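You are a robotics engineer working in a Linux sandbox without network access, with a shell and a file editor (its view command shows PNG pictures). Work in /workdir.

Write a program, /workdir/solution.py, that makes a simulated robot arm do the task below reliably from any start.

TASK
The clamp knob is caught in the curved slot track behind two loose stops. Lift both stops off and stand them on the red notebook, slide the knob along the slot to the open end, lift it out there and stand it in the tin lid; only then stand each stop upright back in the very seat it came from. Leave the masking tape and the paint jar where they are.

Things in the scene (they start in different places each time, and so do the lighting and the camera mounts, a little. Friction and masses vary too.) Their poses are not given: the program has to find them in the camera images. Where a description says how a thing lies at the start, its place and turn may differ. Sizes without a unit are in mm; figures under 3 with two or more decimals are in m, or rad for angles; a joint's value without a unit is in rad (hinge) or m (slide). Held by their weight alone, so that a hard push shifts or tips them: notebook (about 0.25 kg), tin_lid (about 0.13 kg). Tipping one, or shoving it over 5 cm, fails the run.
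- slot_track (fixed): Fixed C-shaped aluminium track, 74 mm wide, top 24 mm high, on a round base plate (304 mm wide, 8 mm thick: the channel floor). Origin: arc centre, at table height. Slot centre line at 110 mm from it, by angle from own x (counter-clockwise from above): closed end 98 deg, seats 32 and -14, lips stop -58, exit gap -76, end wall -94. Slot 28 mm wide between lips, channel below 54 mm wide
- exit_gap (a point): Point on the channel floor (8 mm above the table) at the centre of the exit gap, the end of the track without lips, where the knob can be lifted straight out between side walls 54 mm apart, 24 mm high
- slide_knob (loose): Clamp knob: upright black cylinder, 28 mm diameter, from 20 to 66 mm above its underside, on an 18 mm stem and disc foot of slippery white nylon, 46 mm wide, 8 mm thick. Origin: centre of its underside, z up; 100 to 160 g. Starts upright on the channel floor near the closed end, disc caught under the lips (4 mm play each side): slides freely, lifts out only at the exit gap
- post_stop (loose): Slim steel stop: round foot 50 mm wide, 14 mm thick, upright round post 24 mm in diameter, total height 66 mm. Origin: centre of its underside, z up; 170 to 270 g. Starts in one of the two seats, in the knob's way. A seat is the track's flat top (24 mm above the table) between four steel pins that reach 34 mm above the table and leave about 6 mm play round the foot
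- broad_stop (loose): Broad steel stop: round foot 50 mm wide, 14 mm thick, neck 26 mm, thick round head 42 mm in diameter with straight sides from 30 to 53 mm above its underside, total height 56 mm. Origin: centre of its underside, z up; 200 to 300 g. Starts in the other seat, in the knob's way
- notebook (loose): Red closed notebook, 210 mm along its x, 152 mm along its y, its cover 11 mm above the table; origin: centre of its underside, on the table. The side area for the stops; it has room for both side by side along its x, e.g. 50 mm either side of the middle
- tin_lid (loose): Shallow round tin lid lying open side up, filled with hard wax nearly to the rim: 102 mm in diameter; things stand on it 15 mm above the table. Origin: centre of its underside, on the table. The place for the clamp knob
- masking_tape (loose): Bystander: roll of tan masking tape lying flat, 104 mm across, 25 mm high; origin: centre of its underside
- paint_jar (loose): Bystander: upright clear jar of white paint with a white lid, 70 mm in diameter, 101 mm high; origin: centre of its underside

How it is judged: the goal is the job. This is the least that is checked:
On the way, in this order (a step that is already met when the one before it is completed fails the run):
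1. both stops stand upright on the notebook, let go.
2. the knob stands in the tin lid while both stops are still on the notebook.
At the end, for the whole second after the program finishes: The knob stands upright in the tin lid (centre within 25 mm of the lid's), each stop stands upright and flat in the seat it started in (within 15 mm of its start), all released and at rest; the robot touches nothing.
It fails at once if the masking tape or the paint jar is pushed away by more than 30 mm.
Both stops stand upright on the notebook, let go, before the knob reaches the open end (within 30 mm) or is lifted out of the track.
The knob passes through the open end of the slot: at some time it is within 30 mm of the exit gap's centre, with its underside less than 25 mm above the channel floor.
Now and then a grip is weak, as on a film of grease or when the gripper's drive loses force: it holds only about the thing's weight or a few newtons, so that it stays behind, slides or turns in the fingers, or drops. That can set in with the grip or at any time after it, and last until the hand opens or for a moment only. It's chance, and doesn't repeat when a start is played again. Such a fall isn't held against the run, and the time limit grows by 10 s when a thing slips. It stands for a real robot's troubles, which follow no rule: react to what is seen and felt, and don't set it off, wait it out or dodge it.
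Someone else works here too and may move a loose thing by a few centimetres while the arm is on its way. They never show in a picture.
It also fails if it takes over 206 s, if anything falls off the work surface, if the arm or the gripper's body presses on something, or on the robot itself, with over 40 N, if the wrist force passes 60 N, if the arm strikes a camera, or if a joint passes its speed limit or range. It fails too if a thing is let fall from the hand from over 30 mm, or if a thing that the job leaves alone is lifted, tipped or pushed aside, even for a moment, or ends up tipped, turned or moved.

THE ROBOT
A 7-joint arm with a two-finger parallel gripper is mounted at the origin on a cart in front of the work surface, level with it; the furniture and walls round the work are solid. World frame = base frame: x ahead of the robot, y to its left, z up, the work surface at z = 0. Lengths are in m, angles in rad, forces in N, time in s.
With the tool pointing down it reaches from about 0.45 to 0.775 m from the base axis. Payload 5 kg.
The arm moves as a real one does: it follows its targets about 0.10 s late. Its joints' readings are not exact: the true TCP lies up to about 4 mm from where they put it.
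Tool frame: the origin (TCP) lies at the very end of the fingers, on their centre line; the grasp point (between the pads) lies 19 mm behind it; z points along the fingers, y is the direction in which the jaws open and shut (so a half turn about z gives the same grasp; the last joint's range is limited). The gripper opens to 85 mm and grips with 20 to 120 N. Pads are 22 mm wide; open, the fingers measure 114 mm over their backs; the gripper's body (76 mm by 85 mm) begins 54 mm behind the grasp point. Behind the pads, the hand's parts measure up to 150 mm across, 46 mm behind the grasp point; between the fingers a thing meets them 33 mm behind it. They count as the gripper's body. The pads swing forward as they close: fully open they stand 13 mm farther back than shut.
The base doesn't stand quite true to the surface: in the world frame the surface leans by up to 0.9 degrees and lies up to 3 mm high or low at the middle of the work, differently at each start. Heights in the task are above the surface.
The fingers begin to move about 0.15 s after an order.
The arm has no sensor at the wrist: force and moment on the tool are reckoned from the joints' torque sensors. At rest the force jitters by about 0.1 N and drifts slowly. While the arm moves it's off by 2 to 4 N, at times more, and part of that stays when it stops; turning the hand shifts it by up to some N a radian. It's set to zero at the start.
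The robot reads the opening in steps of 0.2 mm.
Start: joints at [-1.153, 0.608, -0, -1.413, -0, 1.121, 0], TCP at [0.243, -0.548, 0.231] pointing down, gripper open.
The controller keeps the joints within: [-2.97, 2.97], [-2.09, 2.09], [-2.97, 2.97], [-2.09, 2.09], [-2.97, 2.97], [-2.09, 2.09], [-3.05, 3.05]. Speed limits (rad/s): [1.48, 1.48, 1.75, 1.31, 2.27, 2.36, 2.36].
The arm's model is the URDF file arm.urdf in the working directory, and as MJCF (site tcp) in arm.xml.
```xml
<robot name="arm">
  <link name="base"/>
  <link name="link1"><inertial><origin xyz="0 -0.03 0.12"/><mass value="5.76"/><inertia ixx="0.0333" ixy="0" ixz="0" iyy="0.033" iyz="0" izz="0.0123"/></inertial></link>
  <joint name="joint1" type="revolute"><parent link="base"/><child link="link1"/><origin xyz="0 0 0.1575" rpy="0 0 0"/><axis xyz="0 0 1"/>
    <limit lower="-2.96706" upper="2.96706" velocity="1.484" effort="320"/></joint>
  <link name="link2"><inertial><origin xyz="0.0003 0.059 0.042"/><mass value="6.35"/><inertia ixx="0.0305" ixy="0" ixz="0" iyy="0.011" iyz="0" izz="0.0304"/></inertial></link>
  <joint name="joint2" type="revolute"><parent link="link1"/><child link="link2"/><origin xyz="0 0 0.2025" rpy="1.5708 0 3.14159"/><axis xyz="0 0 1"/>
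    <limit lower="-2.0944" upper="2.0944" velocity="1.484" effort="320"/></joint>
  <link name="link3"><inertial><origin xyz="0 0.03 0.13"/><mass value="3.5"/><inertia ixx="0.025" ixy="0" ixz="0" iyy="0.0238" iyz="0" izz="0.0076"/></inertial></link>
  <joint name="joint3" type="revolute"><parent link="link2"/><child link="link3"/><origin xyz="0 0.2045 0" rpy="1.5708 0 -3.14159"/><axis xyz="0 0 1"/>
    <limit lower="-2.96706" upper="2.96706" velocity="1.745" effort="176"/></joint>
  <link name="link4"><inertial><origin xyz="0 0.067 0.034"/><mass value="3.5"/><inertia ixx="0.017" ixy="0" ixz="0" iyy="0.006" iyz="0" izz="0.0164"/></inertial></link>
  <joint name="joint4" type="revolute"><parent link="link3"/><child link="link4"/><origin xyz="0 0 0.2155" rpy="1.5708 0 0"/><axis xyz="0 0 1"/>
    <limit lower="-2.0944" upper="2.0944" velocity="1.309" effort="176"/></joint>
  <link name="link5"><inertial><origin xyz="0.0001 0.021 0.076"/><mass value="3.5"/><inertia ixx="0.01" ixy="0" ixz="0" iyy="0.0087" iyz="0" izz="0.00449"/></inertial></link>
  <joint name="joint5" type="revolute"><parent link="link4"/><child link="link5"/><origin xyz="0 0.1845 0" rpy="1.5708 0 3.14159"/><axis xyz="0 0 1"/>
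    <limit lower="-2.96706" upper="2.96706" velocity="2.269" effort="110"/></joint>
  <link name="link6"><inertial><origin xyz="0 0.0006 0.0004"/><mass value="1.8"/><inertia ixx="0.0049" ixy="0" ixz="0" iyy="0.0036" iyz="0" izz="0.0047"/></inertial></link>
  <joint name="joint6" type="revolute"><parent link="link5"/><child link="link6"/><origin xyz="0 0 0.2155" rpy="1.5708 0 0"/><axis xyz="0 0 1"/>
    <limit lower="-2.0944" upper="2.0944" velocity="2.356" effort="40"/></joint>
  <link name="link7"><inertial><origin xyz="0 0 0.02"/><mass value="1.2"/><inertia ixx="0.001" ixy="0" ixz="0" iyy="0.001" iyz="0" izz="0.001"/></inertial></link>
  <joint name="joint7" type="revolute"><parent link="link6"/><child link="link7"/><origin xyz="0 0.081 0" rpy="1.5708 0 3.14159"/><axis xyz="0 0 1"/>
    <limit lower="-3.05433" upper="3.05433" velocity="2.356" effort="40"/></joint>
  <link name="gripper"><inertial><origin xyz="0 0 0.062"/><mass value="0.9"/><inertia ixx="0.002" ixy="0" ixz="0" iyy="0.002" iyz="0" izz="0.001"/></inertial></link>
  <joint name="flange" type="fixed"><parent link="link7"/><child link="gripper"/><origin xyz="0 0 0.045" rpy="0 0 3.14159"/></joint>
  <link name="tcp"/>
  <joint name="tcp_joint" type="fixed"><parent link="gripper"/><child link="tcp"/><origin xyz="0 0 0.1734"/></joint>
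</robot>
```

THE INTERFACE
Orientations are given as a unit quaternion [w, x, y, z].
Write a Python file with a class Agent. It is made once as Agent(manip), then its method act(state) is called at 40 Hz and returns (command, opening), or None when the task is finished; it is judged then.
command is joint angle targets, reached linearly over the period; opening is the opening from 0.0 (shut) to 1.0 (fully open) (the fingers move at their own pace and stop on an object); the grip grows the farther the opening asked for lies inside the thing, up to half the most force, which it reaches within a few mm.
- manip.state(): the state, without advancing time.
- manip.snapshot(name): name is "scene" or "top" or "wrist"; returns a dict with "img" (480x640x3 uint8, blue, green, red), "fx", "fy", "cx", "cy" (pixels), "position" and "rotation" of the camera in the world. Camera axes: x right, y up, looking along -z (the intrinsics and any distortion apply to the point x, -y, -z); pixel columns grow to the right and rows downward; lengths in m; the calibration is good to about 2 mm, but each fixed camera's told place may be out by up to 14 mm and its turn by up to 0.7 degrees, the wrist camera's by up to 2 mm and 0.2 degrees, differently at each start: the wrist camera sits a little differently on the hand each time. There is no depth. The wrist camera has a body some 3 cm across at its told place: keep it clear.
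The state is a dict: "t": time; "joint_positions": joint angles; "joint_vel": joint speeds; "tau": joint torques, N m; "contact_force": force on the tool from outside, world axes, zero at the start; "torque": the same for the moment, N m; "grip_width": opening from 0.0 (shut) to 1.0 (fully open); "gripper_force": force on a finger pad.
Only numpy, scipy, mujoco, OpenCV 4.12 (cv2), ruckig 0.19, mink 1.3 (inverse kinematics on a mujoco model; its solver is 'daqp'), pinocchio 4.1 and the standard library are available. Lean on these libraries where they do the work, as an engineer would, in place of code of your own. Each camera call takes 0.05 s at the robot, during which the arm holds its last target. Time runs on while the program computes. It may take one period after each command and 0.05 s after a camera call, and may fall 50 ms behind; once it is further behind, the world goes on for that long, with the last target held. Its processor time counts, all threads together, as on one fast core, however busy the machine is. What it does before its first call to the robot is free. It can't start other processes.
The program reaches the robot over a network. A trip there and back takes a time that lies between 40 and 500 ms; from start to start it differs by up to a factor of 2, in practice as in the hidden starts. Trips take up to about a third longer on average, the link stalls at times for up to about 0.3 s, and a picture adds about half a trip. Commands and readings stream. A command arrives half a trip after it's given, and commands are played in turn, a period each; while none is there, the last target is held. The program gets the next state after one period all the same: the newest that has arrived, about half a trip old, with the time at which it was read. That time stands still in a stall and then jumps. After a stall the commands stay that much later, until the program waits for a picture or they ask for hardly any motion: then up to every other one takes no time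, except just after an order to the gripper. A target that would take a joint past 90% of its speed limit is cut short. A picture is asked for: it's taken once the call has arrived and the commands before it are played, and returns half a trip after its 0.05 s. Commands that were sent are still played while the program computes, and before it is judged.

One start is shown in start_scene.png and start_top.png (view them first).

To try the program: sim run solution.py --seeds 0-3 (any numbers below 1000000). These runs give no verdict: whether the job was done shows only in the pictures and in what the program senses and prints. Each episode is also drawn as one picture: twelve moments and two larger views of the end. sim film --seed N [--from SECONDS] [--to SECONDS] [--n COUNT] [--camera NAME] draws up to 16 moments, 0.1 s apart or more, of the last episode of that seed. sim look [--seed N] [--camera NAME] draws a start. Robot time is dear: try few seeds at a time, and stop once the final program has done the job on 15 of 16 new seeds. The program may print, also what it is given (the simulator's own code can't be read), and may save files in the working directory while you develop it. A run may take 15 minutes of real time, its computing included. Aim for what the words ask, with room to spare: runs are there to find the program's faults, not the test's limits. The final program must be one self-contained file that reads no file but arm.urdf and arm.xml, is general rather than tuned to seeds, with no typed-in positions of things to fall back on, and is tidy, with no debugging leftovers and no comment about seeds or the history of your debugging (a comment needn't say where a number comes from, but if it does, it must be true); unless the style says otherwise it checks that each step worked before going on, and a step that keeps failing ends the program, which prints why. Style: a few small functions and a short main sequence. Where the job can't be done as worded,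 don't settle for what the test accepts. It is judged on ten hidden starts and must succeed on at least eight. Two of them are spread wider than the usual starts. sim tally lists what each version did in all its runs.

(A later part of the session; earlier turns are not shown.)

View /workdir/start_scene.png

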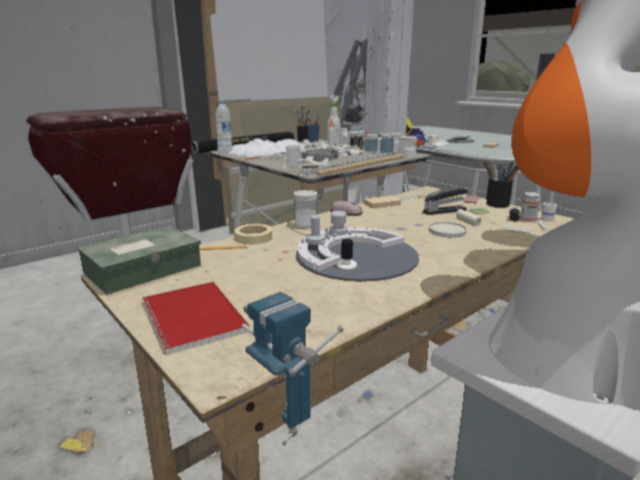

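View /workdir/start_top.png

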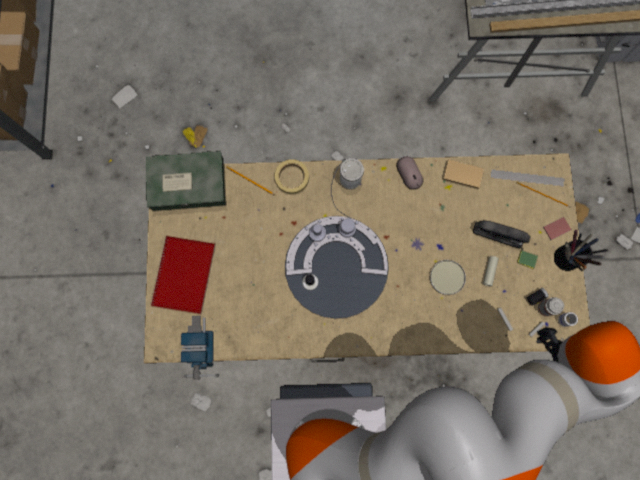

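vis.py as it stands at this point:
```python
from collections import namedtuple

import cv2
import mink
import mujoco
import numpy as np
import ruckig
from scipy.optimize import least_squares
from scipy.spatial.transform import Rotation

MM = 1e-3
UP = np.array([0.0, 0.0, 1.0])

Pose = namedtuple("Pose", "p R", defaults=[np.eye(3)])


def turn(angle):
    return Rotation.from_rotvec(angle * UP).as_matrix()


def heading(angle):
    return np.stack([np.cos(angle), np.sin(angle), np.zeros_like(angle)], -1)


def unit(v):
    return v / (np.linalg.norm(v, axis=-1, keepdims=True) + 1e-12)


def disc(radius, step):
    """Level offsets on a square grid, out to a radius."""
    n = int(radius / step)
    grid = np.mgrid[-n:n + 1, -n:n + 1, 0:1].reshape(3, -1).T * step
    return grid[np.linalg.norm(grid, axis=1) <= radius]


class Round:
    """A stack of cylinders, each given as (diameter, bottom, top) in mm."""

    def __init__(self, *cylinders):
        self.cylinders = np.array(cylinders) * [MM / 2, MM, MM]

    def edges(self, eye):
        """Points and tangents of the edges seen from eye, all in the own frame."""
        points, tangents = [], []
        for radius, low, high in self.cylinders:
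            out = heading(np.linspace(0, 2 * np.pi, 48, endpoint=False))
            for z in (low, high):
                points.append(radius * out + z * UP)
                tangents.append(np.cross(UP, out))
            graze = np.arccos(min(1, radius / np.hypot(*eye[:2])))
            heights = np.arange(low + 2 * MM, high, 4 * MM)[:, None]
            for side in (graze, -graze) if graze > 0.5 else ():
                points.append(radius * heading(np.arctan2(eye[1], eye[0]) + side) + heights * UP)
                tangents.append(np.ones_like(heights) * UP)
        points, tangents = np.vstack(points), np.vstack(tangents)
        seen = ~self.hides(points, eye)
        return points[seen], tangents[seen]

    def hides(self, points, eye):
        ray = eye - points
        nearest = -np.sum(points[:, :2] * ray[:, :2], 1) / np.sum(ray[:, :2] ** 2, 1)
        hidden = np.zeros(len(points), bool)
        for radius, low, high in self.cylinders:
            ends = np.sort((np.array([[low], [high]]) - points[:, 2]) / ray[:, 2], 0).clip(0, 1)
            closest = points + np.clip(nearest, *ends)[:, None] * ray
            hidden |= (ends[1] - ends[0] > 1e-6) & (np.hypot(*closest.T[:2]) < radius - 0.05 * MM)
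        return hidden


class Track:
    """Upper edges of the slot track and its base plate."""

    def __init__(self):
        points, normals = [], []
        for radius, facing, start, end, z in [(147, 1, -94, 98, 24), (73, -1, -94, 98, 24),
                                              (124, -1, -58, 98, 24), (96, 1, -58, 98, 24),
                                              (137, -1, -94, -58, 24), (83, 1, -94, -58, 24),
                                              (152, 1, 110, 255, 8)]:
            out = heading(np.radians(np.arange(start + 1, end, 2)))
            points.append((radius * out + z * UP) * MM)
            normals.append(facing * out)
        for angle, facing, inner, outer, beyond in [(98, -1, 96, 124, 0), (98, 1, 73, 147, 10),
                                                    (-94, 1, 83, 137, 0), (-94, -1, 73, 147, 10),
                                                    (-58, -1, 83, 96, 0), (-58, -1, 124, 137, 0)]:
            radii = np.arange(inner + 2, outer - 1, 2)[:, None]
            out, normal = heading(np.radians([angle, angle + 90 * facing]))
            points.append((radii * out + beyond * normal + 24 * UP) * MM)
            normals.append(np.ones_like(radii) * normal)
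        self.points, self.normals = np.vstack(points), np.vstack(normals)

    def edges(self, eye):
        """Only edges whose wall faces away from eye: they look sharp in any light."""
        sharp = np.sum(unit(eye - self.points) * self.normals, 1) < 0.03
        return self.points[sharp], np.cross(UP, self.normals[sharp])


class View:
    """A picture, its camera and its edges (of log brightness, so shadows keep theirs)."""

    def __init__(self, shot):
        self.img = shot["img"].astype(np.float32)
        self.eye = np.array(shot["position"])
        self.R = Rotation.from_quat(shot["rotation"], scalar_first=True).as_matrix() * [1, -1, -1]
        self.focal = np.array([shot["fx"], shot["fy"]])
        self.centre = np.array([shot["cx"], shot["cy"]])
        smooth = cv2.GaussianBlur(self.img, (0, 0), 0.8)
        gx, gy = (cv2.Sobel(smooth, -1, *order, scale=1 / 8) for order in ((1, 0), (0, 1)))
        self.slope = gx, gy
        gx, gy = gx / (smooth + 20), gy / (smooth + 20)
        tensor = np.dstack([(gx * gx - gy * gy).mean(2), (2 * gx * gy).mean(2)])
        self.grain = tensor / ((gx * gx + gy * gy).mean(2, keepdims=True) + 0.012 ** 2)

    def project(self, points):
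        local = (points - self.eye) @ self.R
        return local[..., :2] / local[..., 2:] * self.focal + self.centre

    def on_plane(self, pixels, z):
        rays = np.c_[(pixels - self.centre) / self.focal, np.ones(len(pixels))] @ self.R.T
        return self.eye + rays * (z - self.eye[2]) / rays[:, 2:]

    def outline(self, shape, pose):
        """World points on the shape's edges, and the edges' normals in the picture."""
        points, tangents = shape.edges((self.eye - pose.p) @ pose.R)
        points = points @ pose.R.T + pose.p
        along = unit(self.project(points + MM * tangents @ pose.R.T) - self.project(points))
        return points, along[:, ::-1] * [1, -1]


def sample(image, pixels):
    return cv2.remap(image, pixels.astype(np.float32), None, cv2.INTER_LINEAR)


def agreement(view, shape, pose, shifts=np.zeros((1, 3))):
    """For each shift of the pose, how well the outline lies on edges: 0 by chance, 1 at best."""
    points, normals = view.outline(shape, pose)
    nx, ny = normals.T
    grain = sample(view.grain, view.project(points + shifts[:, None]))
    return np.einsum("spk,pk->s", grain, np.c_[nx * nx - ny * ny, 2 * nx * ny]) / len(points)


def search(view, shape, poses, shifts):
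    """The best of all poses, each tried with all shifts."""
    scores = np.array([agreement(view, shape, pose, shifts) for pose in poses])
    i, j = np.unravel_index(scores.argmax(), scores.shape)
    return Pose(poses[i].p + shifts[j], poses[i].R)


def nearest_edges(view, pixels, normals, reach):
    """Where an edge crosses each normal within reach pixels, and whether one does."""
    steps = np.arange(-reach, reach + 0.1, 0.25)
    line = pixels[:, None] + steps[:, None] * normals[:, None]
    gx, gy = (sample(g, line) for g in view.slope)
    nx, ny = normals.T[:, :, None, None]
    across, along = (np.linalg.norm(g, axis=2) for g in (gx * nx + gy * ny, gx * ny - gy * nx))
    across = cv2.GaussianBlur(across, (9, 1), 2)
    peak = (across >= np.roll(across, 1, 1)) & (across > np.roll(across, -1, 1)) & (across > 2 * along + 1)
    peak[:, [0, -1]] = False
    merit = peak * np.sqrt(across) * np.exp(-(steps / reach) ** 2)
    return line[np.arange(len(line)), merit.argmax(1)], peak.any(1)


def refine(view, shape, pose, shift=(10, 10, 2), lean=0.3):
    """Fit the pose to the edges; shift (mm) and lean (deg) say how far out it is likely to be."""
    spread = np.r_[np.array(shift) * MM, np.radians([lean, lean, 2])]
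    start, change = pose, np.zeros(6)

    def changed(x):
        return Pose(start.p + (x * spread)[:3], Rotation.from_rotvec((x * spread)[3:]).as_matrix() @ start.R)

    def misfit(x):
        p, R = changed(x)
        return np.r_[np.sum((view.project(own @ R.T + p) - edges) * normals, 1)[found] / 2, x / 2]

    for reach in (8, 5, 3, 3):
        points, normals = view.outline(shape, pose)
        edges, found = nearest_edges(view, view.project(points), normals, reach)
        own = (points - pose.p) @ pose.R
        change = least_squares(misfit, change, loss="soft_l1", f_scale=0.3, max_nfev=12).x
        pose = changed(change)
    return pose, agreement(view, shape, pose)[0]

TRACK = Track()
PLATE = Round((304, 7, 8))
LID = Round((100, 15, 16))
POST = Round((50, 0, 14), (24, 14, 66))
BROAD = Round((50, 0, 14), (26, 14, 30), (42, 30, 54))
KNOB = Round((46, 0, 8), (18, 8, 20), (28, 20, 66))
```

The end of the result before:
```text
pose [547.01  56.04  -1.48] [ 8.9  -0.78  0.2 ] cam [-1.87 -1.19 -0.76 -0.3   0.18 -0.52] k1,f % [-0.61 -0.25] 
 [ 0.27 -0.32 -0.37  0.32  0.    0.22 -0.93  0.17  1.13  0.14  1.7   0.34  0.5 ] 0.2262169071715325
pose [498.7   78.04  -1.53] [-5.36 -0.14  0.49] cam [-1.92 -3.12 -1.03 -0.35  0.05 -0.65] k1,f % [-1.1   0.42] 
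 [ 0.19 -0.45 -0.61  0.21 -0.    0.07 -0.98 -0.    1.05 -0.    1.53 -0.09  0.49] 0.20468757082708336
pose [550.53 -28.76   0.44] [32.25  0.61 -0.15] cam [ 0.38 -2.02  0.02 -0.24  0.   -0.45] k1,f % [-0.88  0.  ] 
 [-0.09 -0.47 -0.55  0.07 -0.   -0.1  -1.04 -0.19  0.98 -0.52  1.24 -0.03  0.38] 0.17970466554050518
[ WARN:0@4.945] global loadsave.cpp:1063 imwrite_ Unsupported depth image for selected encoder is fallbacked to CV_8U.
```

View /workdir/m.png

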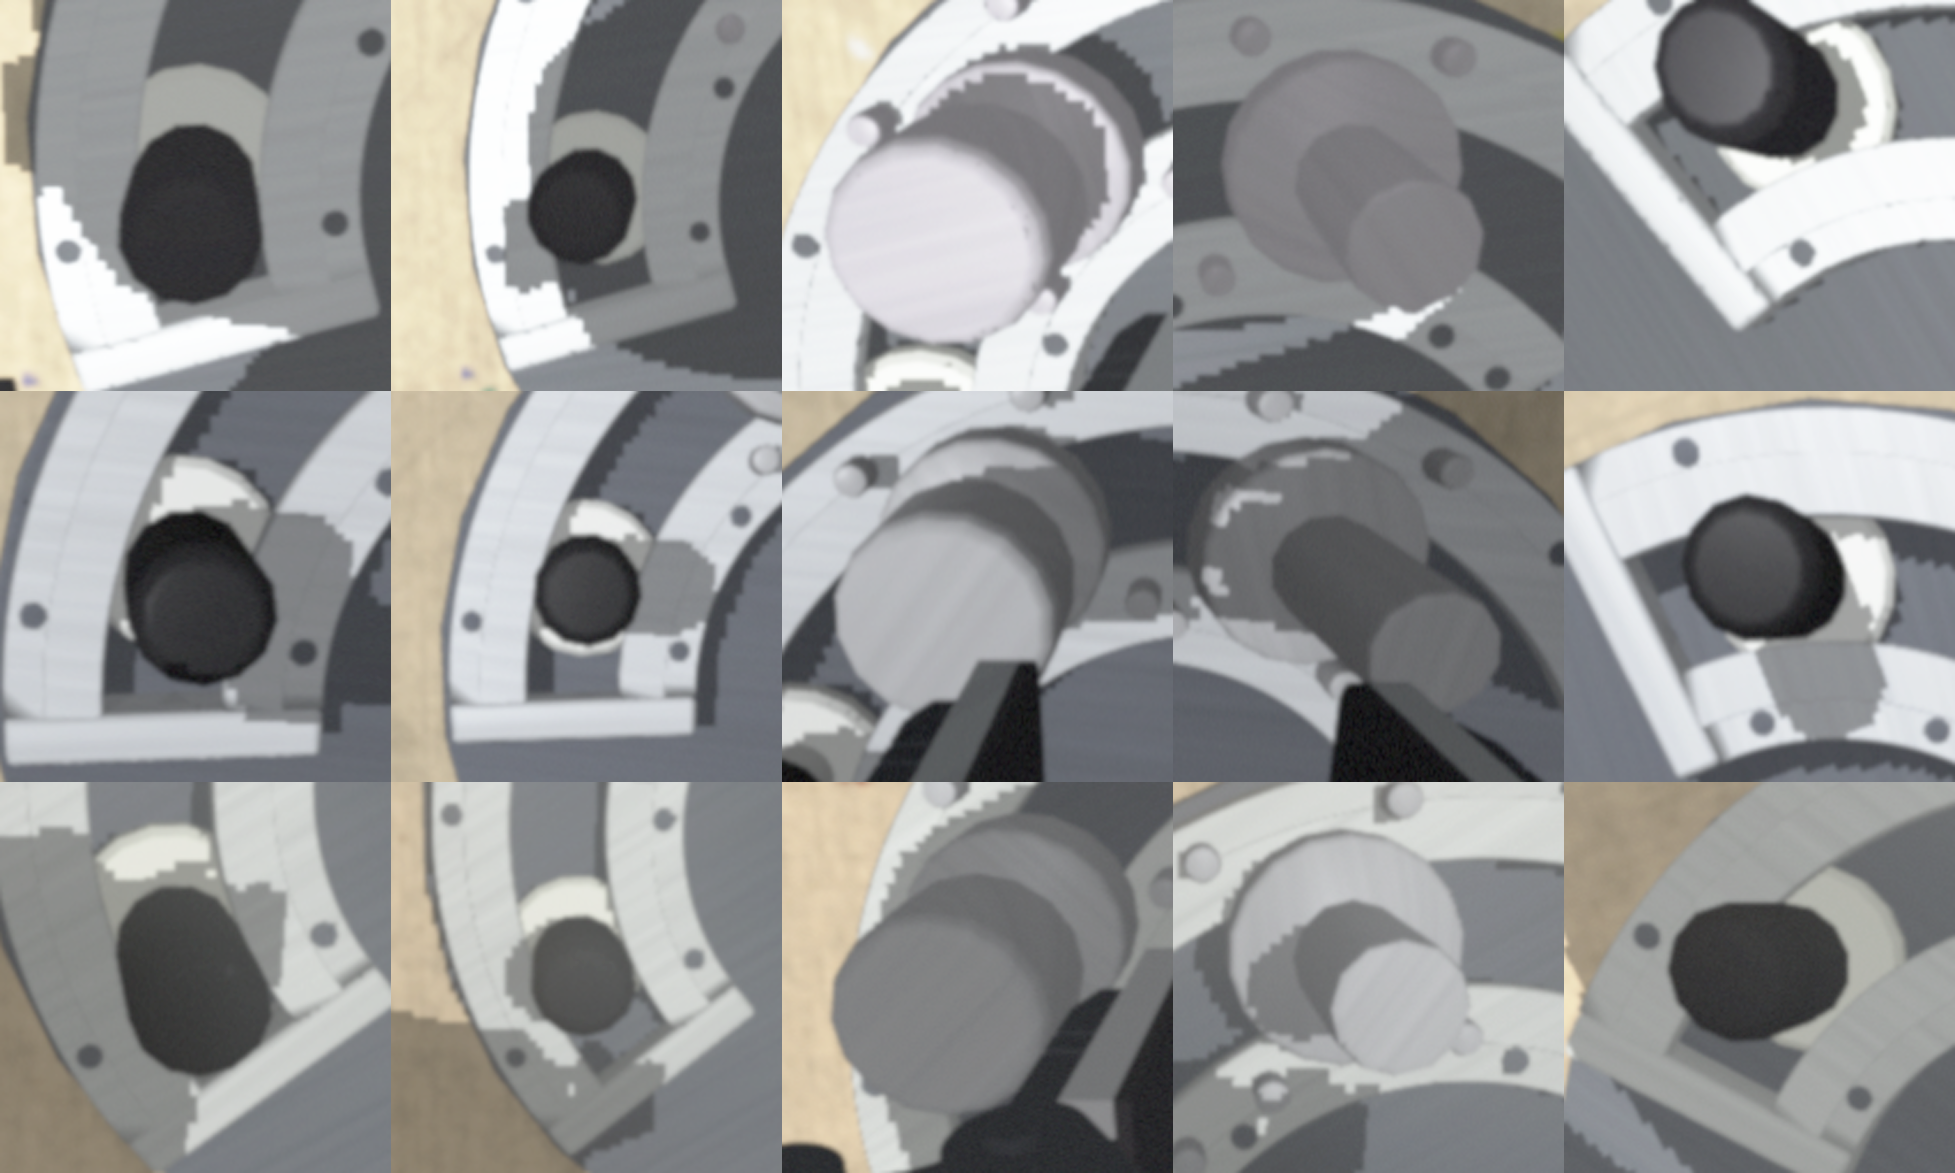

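```bash
cd /workdir; python3 - <<'E'
s=open('vis.py').read()
s=s[:s.index('\nTRACK = Track()')]
s=s.replace('[MM / 2, MM, MM]','[0.49 * MM, MM, MM]  # faceted, so they look 2% slimmer').replace('(152, 1, 110','(151, 1, 110').replace('73, 147, 10)','73, 147, 11)')
s=s.replace("shift=(10, 10, 2), lean=0.3):","shift=(10, 10, 0.1), angle=(0.02, 0.02, 0.02)):").replace("np.radians([lean, lean, 2])","np.radians(angle)").replace("and lean (deg)","and angle (deg)")
s+='''

TRACK = Track()
PLATE = Round((308, 7, 8))
LID = Round((102, 15, 16))
JAR_LID = Round((70, 100, 101))
POST_STOP = Round((50, 0, 14), (24, 14, 66))
BROAD_STOP = Round((50, 0, 14), (26, 14, 30), (42, 30, 53))
KNOB = Round((46, 0, 8), (18, 8, 20), (28, 20, 63))

PERIOD = 0.025
SLOT_RADIUS, FLOOR, TRACK_TOP = 110 * MM, 8 * MM, 24 * MM
CLOSED_END, EXIT_GAP, LIPS_END = np.radians([98, -76, -58])
SEATS = np.radians([32, -14])
NOTEBOOK_HALF, NOTEBOOK_TOP, LID_TOP = np.array([105, 76]) * MM, 11 * MM, 15 * MM
JAWS = 85 * MM
HOVER = 0.125
CARRY = 0.065
REACH = 0.425, 0.775
TRIES = 5


class Trouble(Exception):
    """A step did not work."""


def at_height(p, z):
    return np.array([p[0], p[1], z])


def apart(a, b):
    return np.linalg.norm((a - b)[..., :2], axis=-1)


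def red_points(view, z):
    """Points on the plane z, with +1 where the picture is red, -1 where it shows bench, else 0."""
    pixels = np.mgrid[0:640:4, 0:480:4].reshape(2, -1).T
    blue, green, red = view.img[pixels[:, 1], pixels[:, 0]].T
    return view.on_plane(pixels, z), 1.0 * (red > 2 * green + 10) - (green > 1.1 * blue + 5) * (red < 1.5 * green)


def find_notebook(view):
    points, votes = red_points(view, NOTEBOOK_TOP)
    blue, green, red = view.img.transpose(2, 0, 1)
    blobs, _ = cv2.findContours(np.uint8(red > 3 * green + 10), cv2.RETR_EXTERNAL, cv2.CHAIN_APPROX_NONE)
    boxes = [cv2.minAreaRect(np.float32(view.on_plane(b[:, 0], NOTEBOOK_TOP)[:, :2])) for b in blobs]
    for centre, size, angle in boxes:
        if np.allclose(sorted(size, reverse=True), 2 * NOTEBOOK_HALF, atol=0.025):
            return Pose(at_height(centre, 0), turn(np.radians(angle + 90 * (size[0] < size[1]))))
    raise Trouble("the notebook is not in sight")


def follow_notebook(view, guess):
    """The least move of the notebook that explains where the picture is red."""
    points, votes = red_points(view, guess.p[2] + NOTEBOOK_TOP)
    if np.sum(votes > 0) < 500:
        raise Trouble("the notebook is not under the hand")
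    points, votes = points[votes != 0][::7], votes[votes != 0][::7]
    shifts, options = disc(0.08, 0.005), []
    for angle in np.radians(np.arange(-20, 21, 5)):
        R = turn(angle) @ guess.R
        inside = np.all(abs((points - guess.p) @ R[:, :2] - (shifts @ R[:, :2])[:, None]) < NOTEBOOK_HALF, 2)
        merit = inside @ votes - 200 * apart(shifts, 0) - 20 * abs(angle)
        options.append((merit.max(), Pose(guess.p + shifts[merit.argmax()], R)))
    return max(options, key=lambda option: option[0])[1]


def find_lid(view, around, radius):
    """A rim of the lid's size round a smooth inside (the tape roll has a hole)."""
    shifts = disc(radius, max(1.5 * MM, radius / 200))
    rim = np.concatenate([agreement(view, LID, Pose(around), part) for part in np.array_split(shifts, 10)])
    best = np.argsort(-rim)[:100]
    inside = view.project(around + shifts[best, None] + disc(0.042, 0.004) + LID_TOP * UP)
    colours = sample(view.img, inside) + 1
    rough = np.mean(np.hypot(*(sample(g, inside) for g in view.slope)) / colours > 0.03, (1, 2))
    return Pose(around + shifts[best[np.argmax(rim[best] - rough)]])


class Thing:
    """A stop or the knob; hold is the height above its underside at which the fingers end."""

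    def __init__(self, name, shape, hold):
        self.name, self.shape, self.hold = name, shape, hold * MM
        self.width = 2 * shape.cylinders[-1, 0]
        self.pose = None
        self.seat = None
        self.in_slot = False


class Scene:
    """Where everything was last seen."""

    def __init__(self, top):
        ahead = np.array([np.mean(REACH), 0, 0])
        plate = search(top, PLATE, [Pose(ahead)], disc(0.38, 0.004))
        self.track = search(top, TRACK, [Pose(plate.p, turn(a)) for a in np.radians(range(0, 360, 2))],
                            disc(0.006, 0.002))
        self.notebook = find_notebook(top)
        self.lid = find_lid(top, ahead, 0.6)
        self.jar = search(top, JAR_LID, [plate], disc(0.4, 0.004))
        self.stops = [Thing("post stop", POST_STOP, 24), Thing("broad stop", BROAD_STOP, 21)]
        self.knob = Thing("knob", KNOB, 33)

    def on_slot(self, angle, z):
        return self.track.p + (SLOT_RADIUS * heading(angle) + z * UP) @ self.track.R.T

    def slot_angle(self, p):
        own = (p - self.track.p) @ self.track.R
        return np.arctan2(own[..., 1], own[..., 0])

    def support(self, thing, p):
        """Height at which the thing would stand at each place."""
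        radius, angle = apart(p, self.track.p), self.slot_angle(p)
        on_lips = (abs(radius - SLOT_RADIUS) < 0.037) & (angle > LIPS_END) & (angle < CLOSED_END)
        on_notebook = np.all(abs((p - self.notebook.p) @ self.notebook.R)[..., :2] < NOTEBOOK_HALF, -1)
        table = self.track.p[2]
        return np.select([on_lips & (not thing.in_slot), radius < 0.152, on_notebook, apart(p, self.lid.p) < 0.051],
                         [table + TRACK_TOP, table + FLOOR, self.notebook.p[2] + NOTEBOOK_TOP,
                          self.lid.p[2] + LID_TOP], table)

    def clearance(self, thing, points):
        """Distance of each point from the nearest tall thing but this one."""
        tall = [(t.pose.p, 0.025) for t in self.stops + [self.knob] if t is not thing] + [(self.jar.p, 0.05)]
        return np.min([apart(points, p) - radius for p, radius in tall], 0)

    def see_track(self, view):
        self.track, match = refine(view, TRACK, self.track, (5, 5, 0.1))
        if match < 0.15:
            raise Trouble("the track is not in sight")

    def see(self, view, thing, radius):
        """Look for the thing standing near where it was."""
        places = thing.pose.p + disc(radius, 1.5 * MM)
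        places[:, 2] = self.support(thing, places)
        pose = search(view, thing.shape, [Pose(thing.pose.p)], places - thing.pose.p)
        pose, match = refine(view, thing.shape, pose)
        if match > 0.4:
            thing.pose = pose
        return match > 0.4


def pointing_down(yaw):
    return turn(yaw) * [1, -1, -1]


class Arm:
    """Motions are generators that yield one command per period."""

    def __init__(self, manip):
        model = mujoco.MjModel.from_xml_path("arm.xml")
        self.target, self.reading = mink.Configuration(model), mink.Configuration(model)
        self.tcp_task = mink.FrameTask("tcp", "site", 1.0, 0.3)
        self.elbow_task = mink.PostureTask(model, [0, 0, 0.01, 0, 0, 0, 0])
        self.elbow_task.set_target(np.zeros(7))
        self.manip, self.state = manip, manip.state()
        self.target.update(self.state["joint_positions"])
        self.pose, self.opening = self.measured(), 1.0
        self.grip = None  # opening at which the fingers met the thing they hold

    def measured(self):
        self.reading.update(self.state["joint_positions"])
        tcp = self.reading.get_transform_frame_to_world("tcp", "site")
        return Pose(tcp.translation(), tcp.rotation().as_matrix())

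    def force(self):
        return np.array(self.state["contact_force"])

    def step(self, pose):
        self.pose = pose
        self.tcp_task.set_target(mink.SE3.from_rotation_and_translation(mink.SO3.from_matrix(pose.R), pose.p))
        for _ in range(2):
            change = mink.solve_ik(self.target, [self.tcp_task, self.elbow_task], 1.0, "daqp", 1e-5)
            self.target.integrate_inplace(change, 1.0)
        return self.target.q, self.opening

    def settle(self):
        for _ in range(60):
            yield self.step(self.pose)
            if abs(self.state["joint_positions"] - self.target.q).max() < 5e-4:
                return

    def look(self, camera="wrist"):
        yield from self.settle()
        return View(self.manip.snapshot(camera))

    def dropped(self):
        return self.grip is not None and self.state["grip_width"] * JAWS < self.grip - 4 * MM

    def move(self, p, R=None, speed=0.3):
        """Go in a straight line; brake if the held thing leaves the fingers."""
        start = self.pose
        twist = Rotation.from_matrix((start.R if R is None else R) @ start.R.T).as_rotvec()
        length = max(np.linalg.norm(p - start.p), 0.25 * np.linalg.norm(twist), MM)
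        for share in profile(length, speed, self.dropped):
            yield self.step(Pose(start.p + share * (p - start.p),
                                 Rotation.from_rotvec(share * twist).as_matrix() @ start.R))

    def feel(self, rise, limit):
        """Creep up or down, never far ahead of the readings; True if a force of limit resists."""
        yield from self.settle()
        way, goal, free = np.sign(rise), self.pose.p[2] + rise, self.force()[2]
        while way * (goal - self.measured().p[2]) > 0:
            if way * (free - self.force()[2]) > limit:
                yield self.step(Pose(at_height(self.pose.p, self.measured().p[2]), self.pose.R))
                return True
            ahead = way * (self.pose.p[2] - self.measured().p[2])
            yield self.step(Pose(self.pose.p + way * 0.2 * MM * UP * (ahead < 2 * MM), self.pose.R))
        return False

    def jaws(self, width):
        """Order an opening, wait for the fingers to stop and return the opening they reach."""
        self.opening = min(1.0, width / JAWS)
        since, last = self.state["t"] + 0.5, self.state["grip_width"]
        while self.state["t"] < since + 0.25:
            yield self.step(self.pose)
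            if abs(self.state["grip_width"] - last) > 0.005:
                since, last = max(since, self.state["t"]), self.state["grip_width"]
        return last * JAWS


def profile(length, speed, abort):
    """Jerk-limited progress from 0 to 1 along a path; brakes early once abort() is true."""
    planner, ask, out = ruckig.Ruckig(1, PERIOD), ruckig.InputParameter(1), ruckig.OutputParameter(1)
    ask.target_position, ask.max_velocity, ask.max_acceleration, ask.max_jerk = [length], [speed], [0.6], [4.0]
    while True:
        if abort():
            ask.control_interface = ruckig.ControlInterface.Velocity
        result = planner.update(ask, out)
        yield out.new_position[0] / length
        if result != ruckig.Result.Working:
            return
        out.pass_to_input(ask)


def clear_grasp(scene, thing, p):
    """The least turn of the hand that keeps the open fingers clear of the neighbours."""
    yaws = np.radians(np.arange(-80, 81, 5))
    hand = p + np.linspace(-0.06, 0.06, 9)[:, None, None] * heading(yaws + np.pi / 2)
    room = scene.clearance(thing, hand).min(0)
    return pointing_down(yaws[np.argmax(np.minimum(room, 0.035) - 0.005 * abs(yaws))])


def route(scene, thing, start, end):
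    """Waypoints for a low carry round the tall things, or over them if there is no way round."""
    vias = np.vstack([end, at_height(scene.track.p, end[2]) + disc(0.22, 0.02)])
    paths = np.concatenate([np.linspace(start, vias, 30), np.linspace(vias, end, 30)])
    reach = apart(paths, 0)
    free = (scene.clearance(thing, paths).min(0) > 0.05) & (reach.max(0) < REACH[1]) & (reach.min(0) > REACH[0])
    if not free.any():
        return [start + 0.06 * UP, end + 0.06 * UP, end]
    return [vias[free][np.argmin((apart(start, vias) + apart(vias, end))[free])], end]


def survey(arm):
    """Find everything from above, then measure the track and tell the stops apart from close by."""
    scene = Scene((yield from arm.look("top")))
    over = scene.track.p + [0.04, 0, 0]
    yield from arm.move(at_height(over, 0.2), pointing_down(0))
    view = yield from arm.look()
    rough = scene.track
    turns = [Pose(rough.p, turn(a) @ rough.R) for a in np.radians(range(-6, 7))]
    scene.track, match = refine(view, TRACK, search(view, TRACK, turns, disc(0.05, 0.002)), (10, 10, 3), (0.02, 0.02, 2))
    if match < 0.4:
        raise Trouble("the track is not in sight")
    scene.notebook, scene.lid, scene.jar = (Pose(p + scene.track.p - rough.p, R)
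                                            for p, R in (scene.notebook, scene.lid, scene.jar))

    def likeness(seats):
        return sum(agreement(view, stop.shape, Pose(scene.on_slot(seat, TRACK_TOP)), disc(0.01, MM)).max()
                   for stop, seat in zip(scene.stops, seats))

    for stop, seat in zip(scene.stops, max(SEATS, SEATS[::-1], key=likeness)):
        stop.seat, stop.pose = seat, Pose(scene.on_slot(seat, TRACK_TOP))
    scene.knob.in_slot = True
    scene.knob.pose = search(view, KNOB, [Pose(scene.on_slot(a, FLOOR)) for a in np.linspace(SEATS[0], CLOSED_END, 40)[14:]],
                             disc(0.004, MM))
    return scene


def locate(arm, scene, thing):
    """Hover over the thing and measure where it stands."""
    for offset in ([0, 0, 0], [0, 0, 0], [-0.08, 0, 0], [0, 0.1, 0], [0, -0.1, 0], [0.08, 0, 0]):
        over = at_height(thing.pose.p + offset, HOVER)
        yield from arm.move(over, clear_grasp(scene, thing, over))
        view = yield from arm.look()
        if scene.see(view, thing, 0.14 if any(offset) else 0.07) and apart(thing.pose.p, over) < 0.015:
            return
    raise Trouble(f"the {thing.name} is not seen standing anywhere near")


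def grasp(arm, thing):
    arm.opening = min(1.0, (thing.width + 0.045) / JAWS)
    yield from arm.move(at_height(thing.pose.p, arm.pose.p[2]))
    yield from arm.move(thing.pose.p + thing.hold * UP, speed=0.1)
    yield from arm.settle()
    arm.grip = yield from arm.jaws(thing.width - 0.01)
    if abs(arm.grip - thing.width) > 4 * MM:
        arm.grip = None
        raise Trouble(f"the fingers missed the {thing.name}")
    thing.in_hand = Pose((thing.pose.p - arm.pose.p) @ arm.pose.R, arm.pose.R.T)


def see_held(arm, thing):
    """Measure how the thing sits in the fingers; returns the picture."""
    view = yield from arm.look()
    hand = arm.measured()
    thing.pose = Pose(hand.p + hand.R @ thing.in_hand.p, hand.R @ thing.in_hand.R)
    if arm.dropped():
        raise Trouble(f"the {thing.name} slipped out of the fingers")
    shifts = np.mgrid[-6:6.1:0.5, -3:3.1:0.5, -2:30:1].reshape(3, -1).T * MM @ hand.R.T
    pose, match = refine(view, thing.shape, search(view, thing.shape, [thing.pose], shifts), (3, 3, 3))
    thing.pose = pose
    thing.in_hand = Pose((pose.p - hand.p) @ hand.R, hand.R.T @ pose.R)
    return view


def slide_out(arm, scene, knob):
    """Lead the knob along the slot, giving way to its walls, and up through the exit gap."""
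    scene.see_track((yield from see_held(arm, knob)))
    start, free = scene.slot_angle(knob.pose.p), arm.force()
    offset = at_height(arm.pose.p - knob.pose.p, arm.pose.p[2] + 1.5 * MM - scene.on_slot(start, 0)[2])
    yield from arm.move(scene.on_slot(start, 0) + offset, speed=0.01)

    def stuck():
        return arm.dropped() or np.linalg.norm(arm.force() - free) > 25

    for share in profile(abs(start - EXIT_GAP) * SLOT_RADIUS + MM, 0.045, stuck):
        push = arm.force() - free
        offset += 0.01 * MM * (push - push.clip(-6, 6))
        yield arm.step(Pose(scene.on_slot(start + share * (EXIT_GAP - start), 0) + offset, arm.pose.R))
    scene.see_track((yield from see_held(arm, knob)))
    miss = at_height(scene.on_slot(EXIT_GAP, 0) - knob.pose.p, 0)
    if np.linalg.norm(miss) > 6 * MM:
        raise Trouble("the knob did not get to the exit gap")
    yield from arm.move(arm.pose.p + miss, speed=0.01)
    if (yield from arm.feel(0.012, 12)):
        raise Trouble("the knob catches in the exit gap")


def set_down(arm, scene, thing):
    """Lower the held thing until it is felt to stand."""
    gap = thing.pose.p[2] - scene.support(thing, thing.pose.p)
    yield from arm.move(arm.pose.p - max(0, gap - 0.013) * UP, speed=0.08)
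    touched = yield from arm.feel(-0.025, 7)
    thing.pose = Pose(arm.pose.p + arm.pose.R @ thing.in_hand.p)
    return touched


def let_go(arm, thing):
    arm.grip = None
    yield from arm.jaws(thing.width + 0.035)
    yield from arm.move(at_height(arm.pose.p, HOVER), speed=0.15)
    arm.opening = 1.0


def carry(arm, scene, thing, goal):
    yield from arm.move(at_height(arm.pose.p, scene.track.p[2] + CARRY + thing.hold), speed=0.1)
    yield from see_held(arm, thing)
    thing.in_slot = False
    if thing.in_hand.p[2] > thing.hold + 8 * MM:
        raise Trouble(f"the {thing.name} slides in the fingers")
    end = at_height(goal.spot(), arm.pose.p[2])
    for point in route(scene, thing, arm.pose.p, end):
        yield from arm.move(point, clear_grasp(scene, thing, end), speed=0.18)
    for _ in range(3):
        goal.see((yield from see_held(arm, thing)))
        miss = at_height(goal.spot() - thing.pose.p, 0)
        yield from arm.move(arm.pose.p + miss, speed=0.1)
        if np.linalg.norm(miss) < 5 * MM:
            break
    if not (yield from set_down(arm, scene, thing)):
        raise Trouble(f"the {thing.name} met nothing to stand on")
    goal.felt()


class OnNotebook:
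    def __init__(self, scene, thing):
        self.scene, self.thing = scene, thing

    def see(self, view):
        self.scene.notebook = follow_notebook(view, self.scene.notebook)

    def felt(self):
        self.scene.notebook.p[2] = self.thing.pose.p[2] - NOTEBOOK_TOP

    def spot(self):
        p, R = self.scene.notebook
        spots = p + np.linspace(-0.05, 0.05, 11)[:, None] * R[:, 0]
        room = np.minimum(self.scene.clearance(self.thing, spots), 0.07)
        return spots[np.argmax(room + 0.1 * np.minimum(apart(spots, 0), 2 * 0.74 - apart(spots, 0)))]

    def reached(self):
        p, R = self.scene.notebook
        return np.all(abs((self.thing.pose.p - p) @ R)[:2] < NOTEBOOK_HALF - 0.028)


class InLid(OnNotebook):
    def see(self, view):
        self.scene.lid, match = refine(view, LID, find_lid(view, self.scene.lid.p, 0.07))

    def felt(self):
        self.scene.lid.p[2] = self.thing.pose.p[2] - LID_TOP

    def spot(self):
        return self.scene.lid.p

    def reached(self):
        return apart(self.thing.pose.p, self.spot()) < 0.012


class InSeat(OnNotebook):
    def see(self, view):
        self.scene.see_track(view)

    def felt(self):
        pass

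    def spot(self):
        return self.scene.on_slot(self.thing.seat, TRACK_TOP)

    def reached(self):
        return apart(self.thing.pose.p, self.spot()) < 0.005


def bring(arm, scene, thing, place):
    goal = place(scene, thing)
    for _ in range(TRIES):
        try:
            yield from locate(arm, scene, thing)
            yield from grasp(arm, thing)
            if thing.in_slot:
                yield from slide_out(arm, scene, thing)
            yield from carry(arm, scene, thing, goal)
            yield from let_go(arm, thing)
            yield from locate(arm, scene, thing)
            goal.see((yield from arm.look()))
            if goal.reached():
                return
            raise Trouble(f"the {thing.name} does not stand where it should")
        except Trouble as trouble:
            print(f"{arm.state['t']:.1f} s: {trouble}")
            if arm.grip is not None and not arm.dropped():
                yield from set_down(arm, scene, thing)
            yield from let_go(arm, thing)
    raise Trouble(f"moving the {thing.name} failed {TRIES} times")


def job(arm):
    scene = yield from survey(arm)
    stops = sorted(scene.stops, key=lambda stop: apart(stop.pose.p, scene.notebook.p))
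    for stop in stops:
        yield from bring(arm, scene, stop, OnNotebook)
    yield from bring(arm, scene, scene.knob, InLid)
    for stop in reversed(stops):
        yield from bring(arm, scene, stop, InSeat)


class Agent:
    def __init__(self, manip):
        self.arm = Arm(manip)
        self.commands = job(self.arm)

    def act(self, state):
        self.arm.state = state
        try:
            return next(self.commands, None)
        except Trouble as trouble:
            print(f"Giving up: {trouble}")
            return None
'''
open('solution.py','w').write(s)
E
cat > hooks.py <<'E'

# ---- development logging ----
import pickle as _pk, sys as _sys
np.set_printoptions(precision=1,suppress=True,linewidth=170)
_L={'shots':[],'fits':[],'tr':[],'txt':[]}; _A=[None]
def _say(*a): _L['txt'].append('%.1f '%_A[0].arm.state['t']+' '.join(map(str,a)))
_vi=View.__init__
def _v(s,shot): _vi(s,shot); s.i=len(_L['shots']); _L['shots'].append(dict(shot,t=_A[0].arm.state['t'],hand=tuple(_A[0].arm.measured())))
View.__init__=_v
_rf=refine
def refine(view,shape,pose,*a,**k):
    p,m=_rf(view,shape,pose,*a,**k); n=[k for k,v in globals().items() if v is shape][0]; who=_sys._getframe(1).f_code.co_name
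    _L['fits'].append((view.i,n,(p.p.copy(),p.R.copy()),m,who)); h=_A[0].arm.measured()
    _say('#%d'%view.i,who,n,p.p*1e3,'tilt %.1f'%np.degrees(np.arccos(min(1,p.R[2,2]))),'m %.2f'%m,'hand',(p.p-h.p)@h.R*1e3); return p,m
_fe=Arm.feel
def _f(s,*a,**k):
    z=s.pose.p[2]; r=yield from _fe(s,*a,**k); _say('feel',a,r,'moved %.1f'%((s.pose.p[2]-z)*1e3)); return r
Arm.feel=_f
_Ag=Agent
class Agent(_Ag):
    def __init__(s,m): _A[0]=s; super().__init__(m)
    def act(s,st):
        r=None
        try: r=super().act(st)
        finally:
            _L['tr'].append(np.r_[st['t'],s.arm.pose.p,s.arm.measured().p,st['contact_force'],st['grip_width']*85,st['gripper_force'],s.arm.opening*85,st['joint_positions']])
            if r is None or len(_L['tr'])%400==0 and False: _pk.dump(_L,open('d/run_SEED.pkl','wb'))
        return r
E
cat > run.sh <<'E'
#!/bin/bash
# usage: run.sh seed...
for s in "$@"; do ( cat solution.py; sed "s/SEED/$s/" hooks.py; [ -n "$EXTRA" ] && cat $EXTRA ) > d/dev_$s.py; done
printf '%s\n' "$@" | xargs -P ${P:-1} -I{} sh -c 'sim run d/dev_{}.py --seeds {} > d/out_{}.txt 2>&1'
for s in "$@"; do grep -v '^1 run' d/out_$s.txt; done
E
chmod +x run.sh
cat > show.py <<'E'
import sys,pickle,solution as S,numpy as np,cv2
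L=pickle.load(open(f'd/run_{sys.argv[1]}.pkl','rb'))
a,b=(int(sys.argv[2]),int(sys.argv[3])) if len(sys.argv)>2 else (0,999)
print('\n'.join(t for t in L['txt'] if '#' not in t or a<=int(t.split('#')[1].split()[0])<b))
I=[]
for i,c in list(enumerate(L['shots']))[a:b]:
    v=S.View(c);im=c['img'].copy()
    for j,n,p,m,w in L['fits']:
        if j==i:
            for u in v.project(v.outline(getattr(S,n),S.Pose(*p))[0]): cv2.circle(im,tuple(np.round(u.clip(-999,999)*16).astype(int)),16,(0,255,0) if n in('TRACK','LID') else (255,255,0),-1,cv2.LINE_AA,4)
    cv2.putText(im,'#%d %.1f'%(i,c['t']),(5,30),0,1,(255,0,0),2);I.append(im)
k=3 if len(I)<=9 else 4 if len(I)<=16 else 6
while len(I)%k:I.append(I[0]*0)
M=np.vstack([np.hstack(I[i:i+k]) for i in range(0,len(I),k)]);cv2.imwrite('m.png',cv2.resize(M,None,fx=2.8/k,fy=2.8/k,interpolation=cv2.INTER_AREA))
E
time ./run.sh 1; python3 show.py 1; python3 -c "import matplotlib"
```

```text
seed 1: ran (106.01 s, 6.24 s of it while the program computed)
  peaks (forces smoothed over 0.04 s; joint_speed as a share of its limit): {'wrist_N': 46.16, 'joint_speed': 0.44}
  printed:
    51.5 s: the knob catches in the exit gap
seed 1 drawn, picture: /workdir/pics/film_5_1.png
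4.0 #1 survey TRACK [549.4 -28.3   0.3] tilt 0.3 m 0.86 hand [-26.4  22.1 199.7]
5.9 #2 see POST_STOP [655.8   5.2  24.1] tilt 0.0 m 0.74 hand [  1.6  -0.1 100.9]
9.6 #3 see_held POST_STOP [655.1   5.5  62.9] tilt 0.0 m 0.62 hand [-0.7 -0.2 26.1]
12.8 #4 see_held POST_STOP [ 490.2 -342.9   63. ] tilt 0.0 m 0.68 hand [-0.6 -0.2 26.2]
14.1 #5 see_held POST_STOP [ 485.9 -348.2   63. ] tilt 0.0 m 0.68 hand [-0.7 -0.1 26.2]
17.9 feel (-0.025, 7) True moved -13.2
20.1 #6 see POST_STOP [ 486.4 -348.3   11.1] tilt 0.0 m 0.84 hand [  0.5  -0.  113.9]
23.3 #8 see BROAD_STOP [597.4  70.4  24.2] tilt 0.0 m 0.84 hand [ -0.6  -0.1 100.7]
27.0 #9 see_held BROAD_STOP [597.4  70.5  65.2] tilt 0.0 m 0.75 hand [ 0.  -0.1 20.9]
30.7 #10 see_held BROAD_STOP [ 386.6 -360.5   65. ] tilt 0.0 m 0.83 hand [ 0.  -0.2 21.1]
34.1 feel (-0.025, 7) True moved -10.2
36.1 #11 see BROAD_STOP [ 387.  -360.8   14.1] tilt 0.0 m 0.91 hand [  0.2  -0.3 110.9]
39.3 #13 see KNOB [511.1  75.    8.3] tilt 0.0 m 0.53 hand [  0.4   1.1 116.7]
42.1 #14 see_held KNOB [507.2  74.3   2.8] tilt 0.0 m 0.43 hand [-4.1  0.8 38.7]
42.1 #14 see_track TRACK [548.7 -28.5   0.2] tilt 0.3 m 0.26 hand [ 37.4 103.6  41.3]
50.0 #15 see_held KNOB [ 632.1 -103.6    7.1] tilt 0.1 m 0.51 hand [-0.1 -0.5 33.2]
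50.0 #15 see_track TRACK [550.6 -28.1   0.2] tilt 0.3 m 0.32 hand [-81.7 -75.9  40. ]
51.5 feel (0.012, 12) True moved 0.7
52.0 feel (-0.025, 7) True moved -0.2
54.0 #16 see KNOB [ 629.2 -105.     8.1] tilt 0.0 m 0.82 hand [  0.3  -0.2 116.8]
56.8 #17 see_held KNOB [ 629.2 -104.6    7.3] tilt 0.0 m 0.52 hand [-0.2 -0.4 34.1]
56.8 #17 see_track TRACK [550.6 -28.    0.1] tilt 0.3 m 0.32 hand [-78.8 -77.   41.2]
57.7 #18 see_held KNOB [ 626.2 -106.     4.3] tilt 0.0 m 0.56 hand [-3.1  0.8 38.2]
57.7 #18 see_track TRACK [550.6 -28.1   0.1] tilt 0.3 m 0.31 hand [-78.7 -77.1  42.5]
60.4 feel (0.012, 12) False moved 13.8
61.4 #19 see_held KNOB [ 631.2 -104.5   62.4] tilt 0.0 m 0.57 hand [-1.2  0.3 35.5]
64.8 #20 see_held KNOB [528.  303.8  57.8] tilt 0.0 m 0.47 hand [-4.4  0.8 40.2]
64.8 #20 see LID [533.3 308.6   0.2] tilt 0.0 m 0.66 hand [ 1.  -4.  97.8]
65.8 #21 see_held KNOB [535.3 308.6  60.6] tilt 0.0 m 0.49 hand [-2.4  0.8 37.3]
65.8 #21 see LID [532.1 308.7   0.2] tilt 0.0 m 0.63 hand [-5.6  0.8 97.8]
69.7 feel (-0.025, 7) True moved -16.8
71.9 #22 see KNOB [533.4 309.6  11.5] tilt 0.0 m 0.72 hand [  1.1  -0.8 113.5]
72.2 #23 see LID [531.9 308.   -3.6] tilt 0.0 m 0.90 hand [ -0.3   0.8 128.6]
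75.6 #24 see BROAD_STOP [ 386.9 -360.8   14.1] tilt 0.0 m 0.91 hand [ -0.1   0.1 110.9]
79.4 #25 see_held BROAD_STOP [ 386.8 -360.5   64.5] tilt 0.0 m 0.83 hand [-0.1 -0.2 21.3]
83.2 #26 see_held BROAD_STOP [599.3  70.6  64.6] tilt 0.0 m 0.72 hand [-0.  -0.1 21.4]
83.2 #26 see_track TRACK [548.9 -27.7  -0.1] tilt 0.3 m 0.26 hand [-50.4  98.1  86. ]
86.4 feel (-0.025, 7) True moved -12.6
88.4 #27 see BROAD_STOP [597.8  71.   23.9] tilt 0.0 m 0.82 hand [ -0.2  -0.1 101.1]
88.7 #28 see_track TRACK [548.7 -27.7  -0.1] tilt 0.5 m 0.53 hand [-49.3  98.7 125.1]
91.3 #29 see POST_STOP [ 486.9 -348.1   13.8] tilt 0.0 m 0.84 hand [  0.5  -0.  111.2]
95.1 #30 see_held POST_STOP [ 486.  -347.9   61.8] tilt 0.0 m 0.70 hand [-0.9 -0.2 26.9]
98.4 #31 see_held POST_STOP [652.6   5.9  61.6] tilt 0.0 m 0.62 hand [-0.9 -0.1 27.1]
98.4 #31 see_track TRACK [549.4 -27.4  -0.1] tilt 0.5 m 0.29 hand [-100.9   42.1   88.9]
102.0 feel (-0.025, 7) True moved -15.3
104.1 #32 see POST_STOP [655.4   6.2  23.8] tilt 0.0 m 0.74 hand [  0.7  -0.3 101.2]
104.4 #33 see_track TRACK [549.5 -27.3  -0.1] tilt 0.5 m 0.41 hand [-101.7   42.4  125.1]

real	2m55.836s
user	0m0.042s
sys	0m0.032s
Traceback (most recent call last):
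  File "<string>", line 1, in <module>
    import matplotlib
ModuleNotFoundError: No module named 'matplotlib'
```

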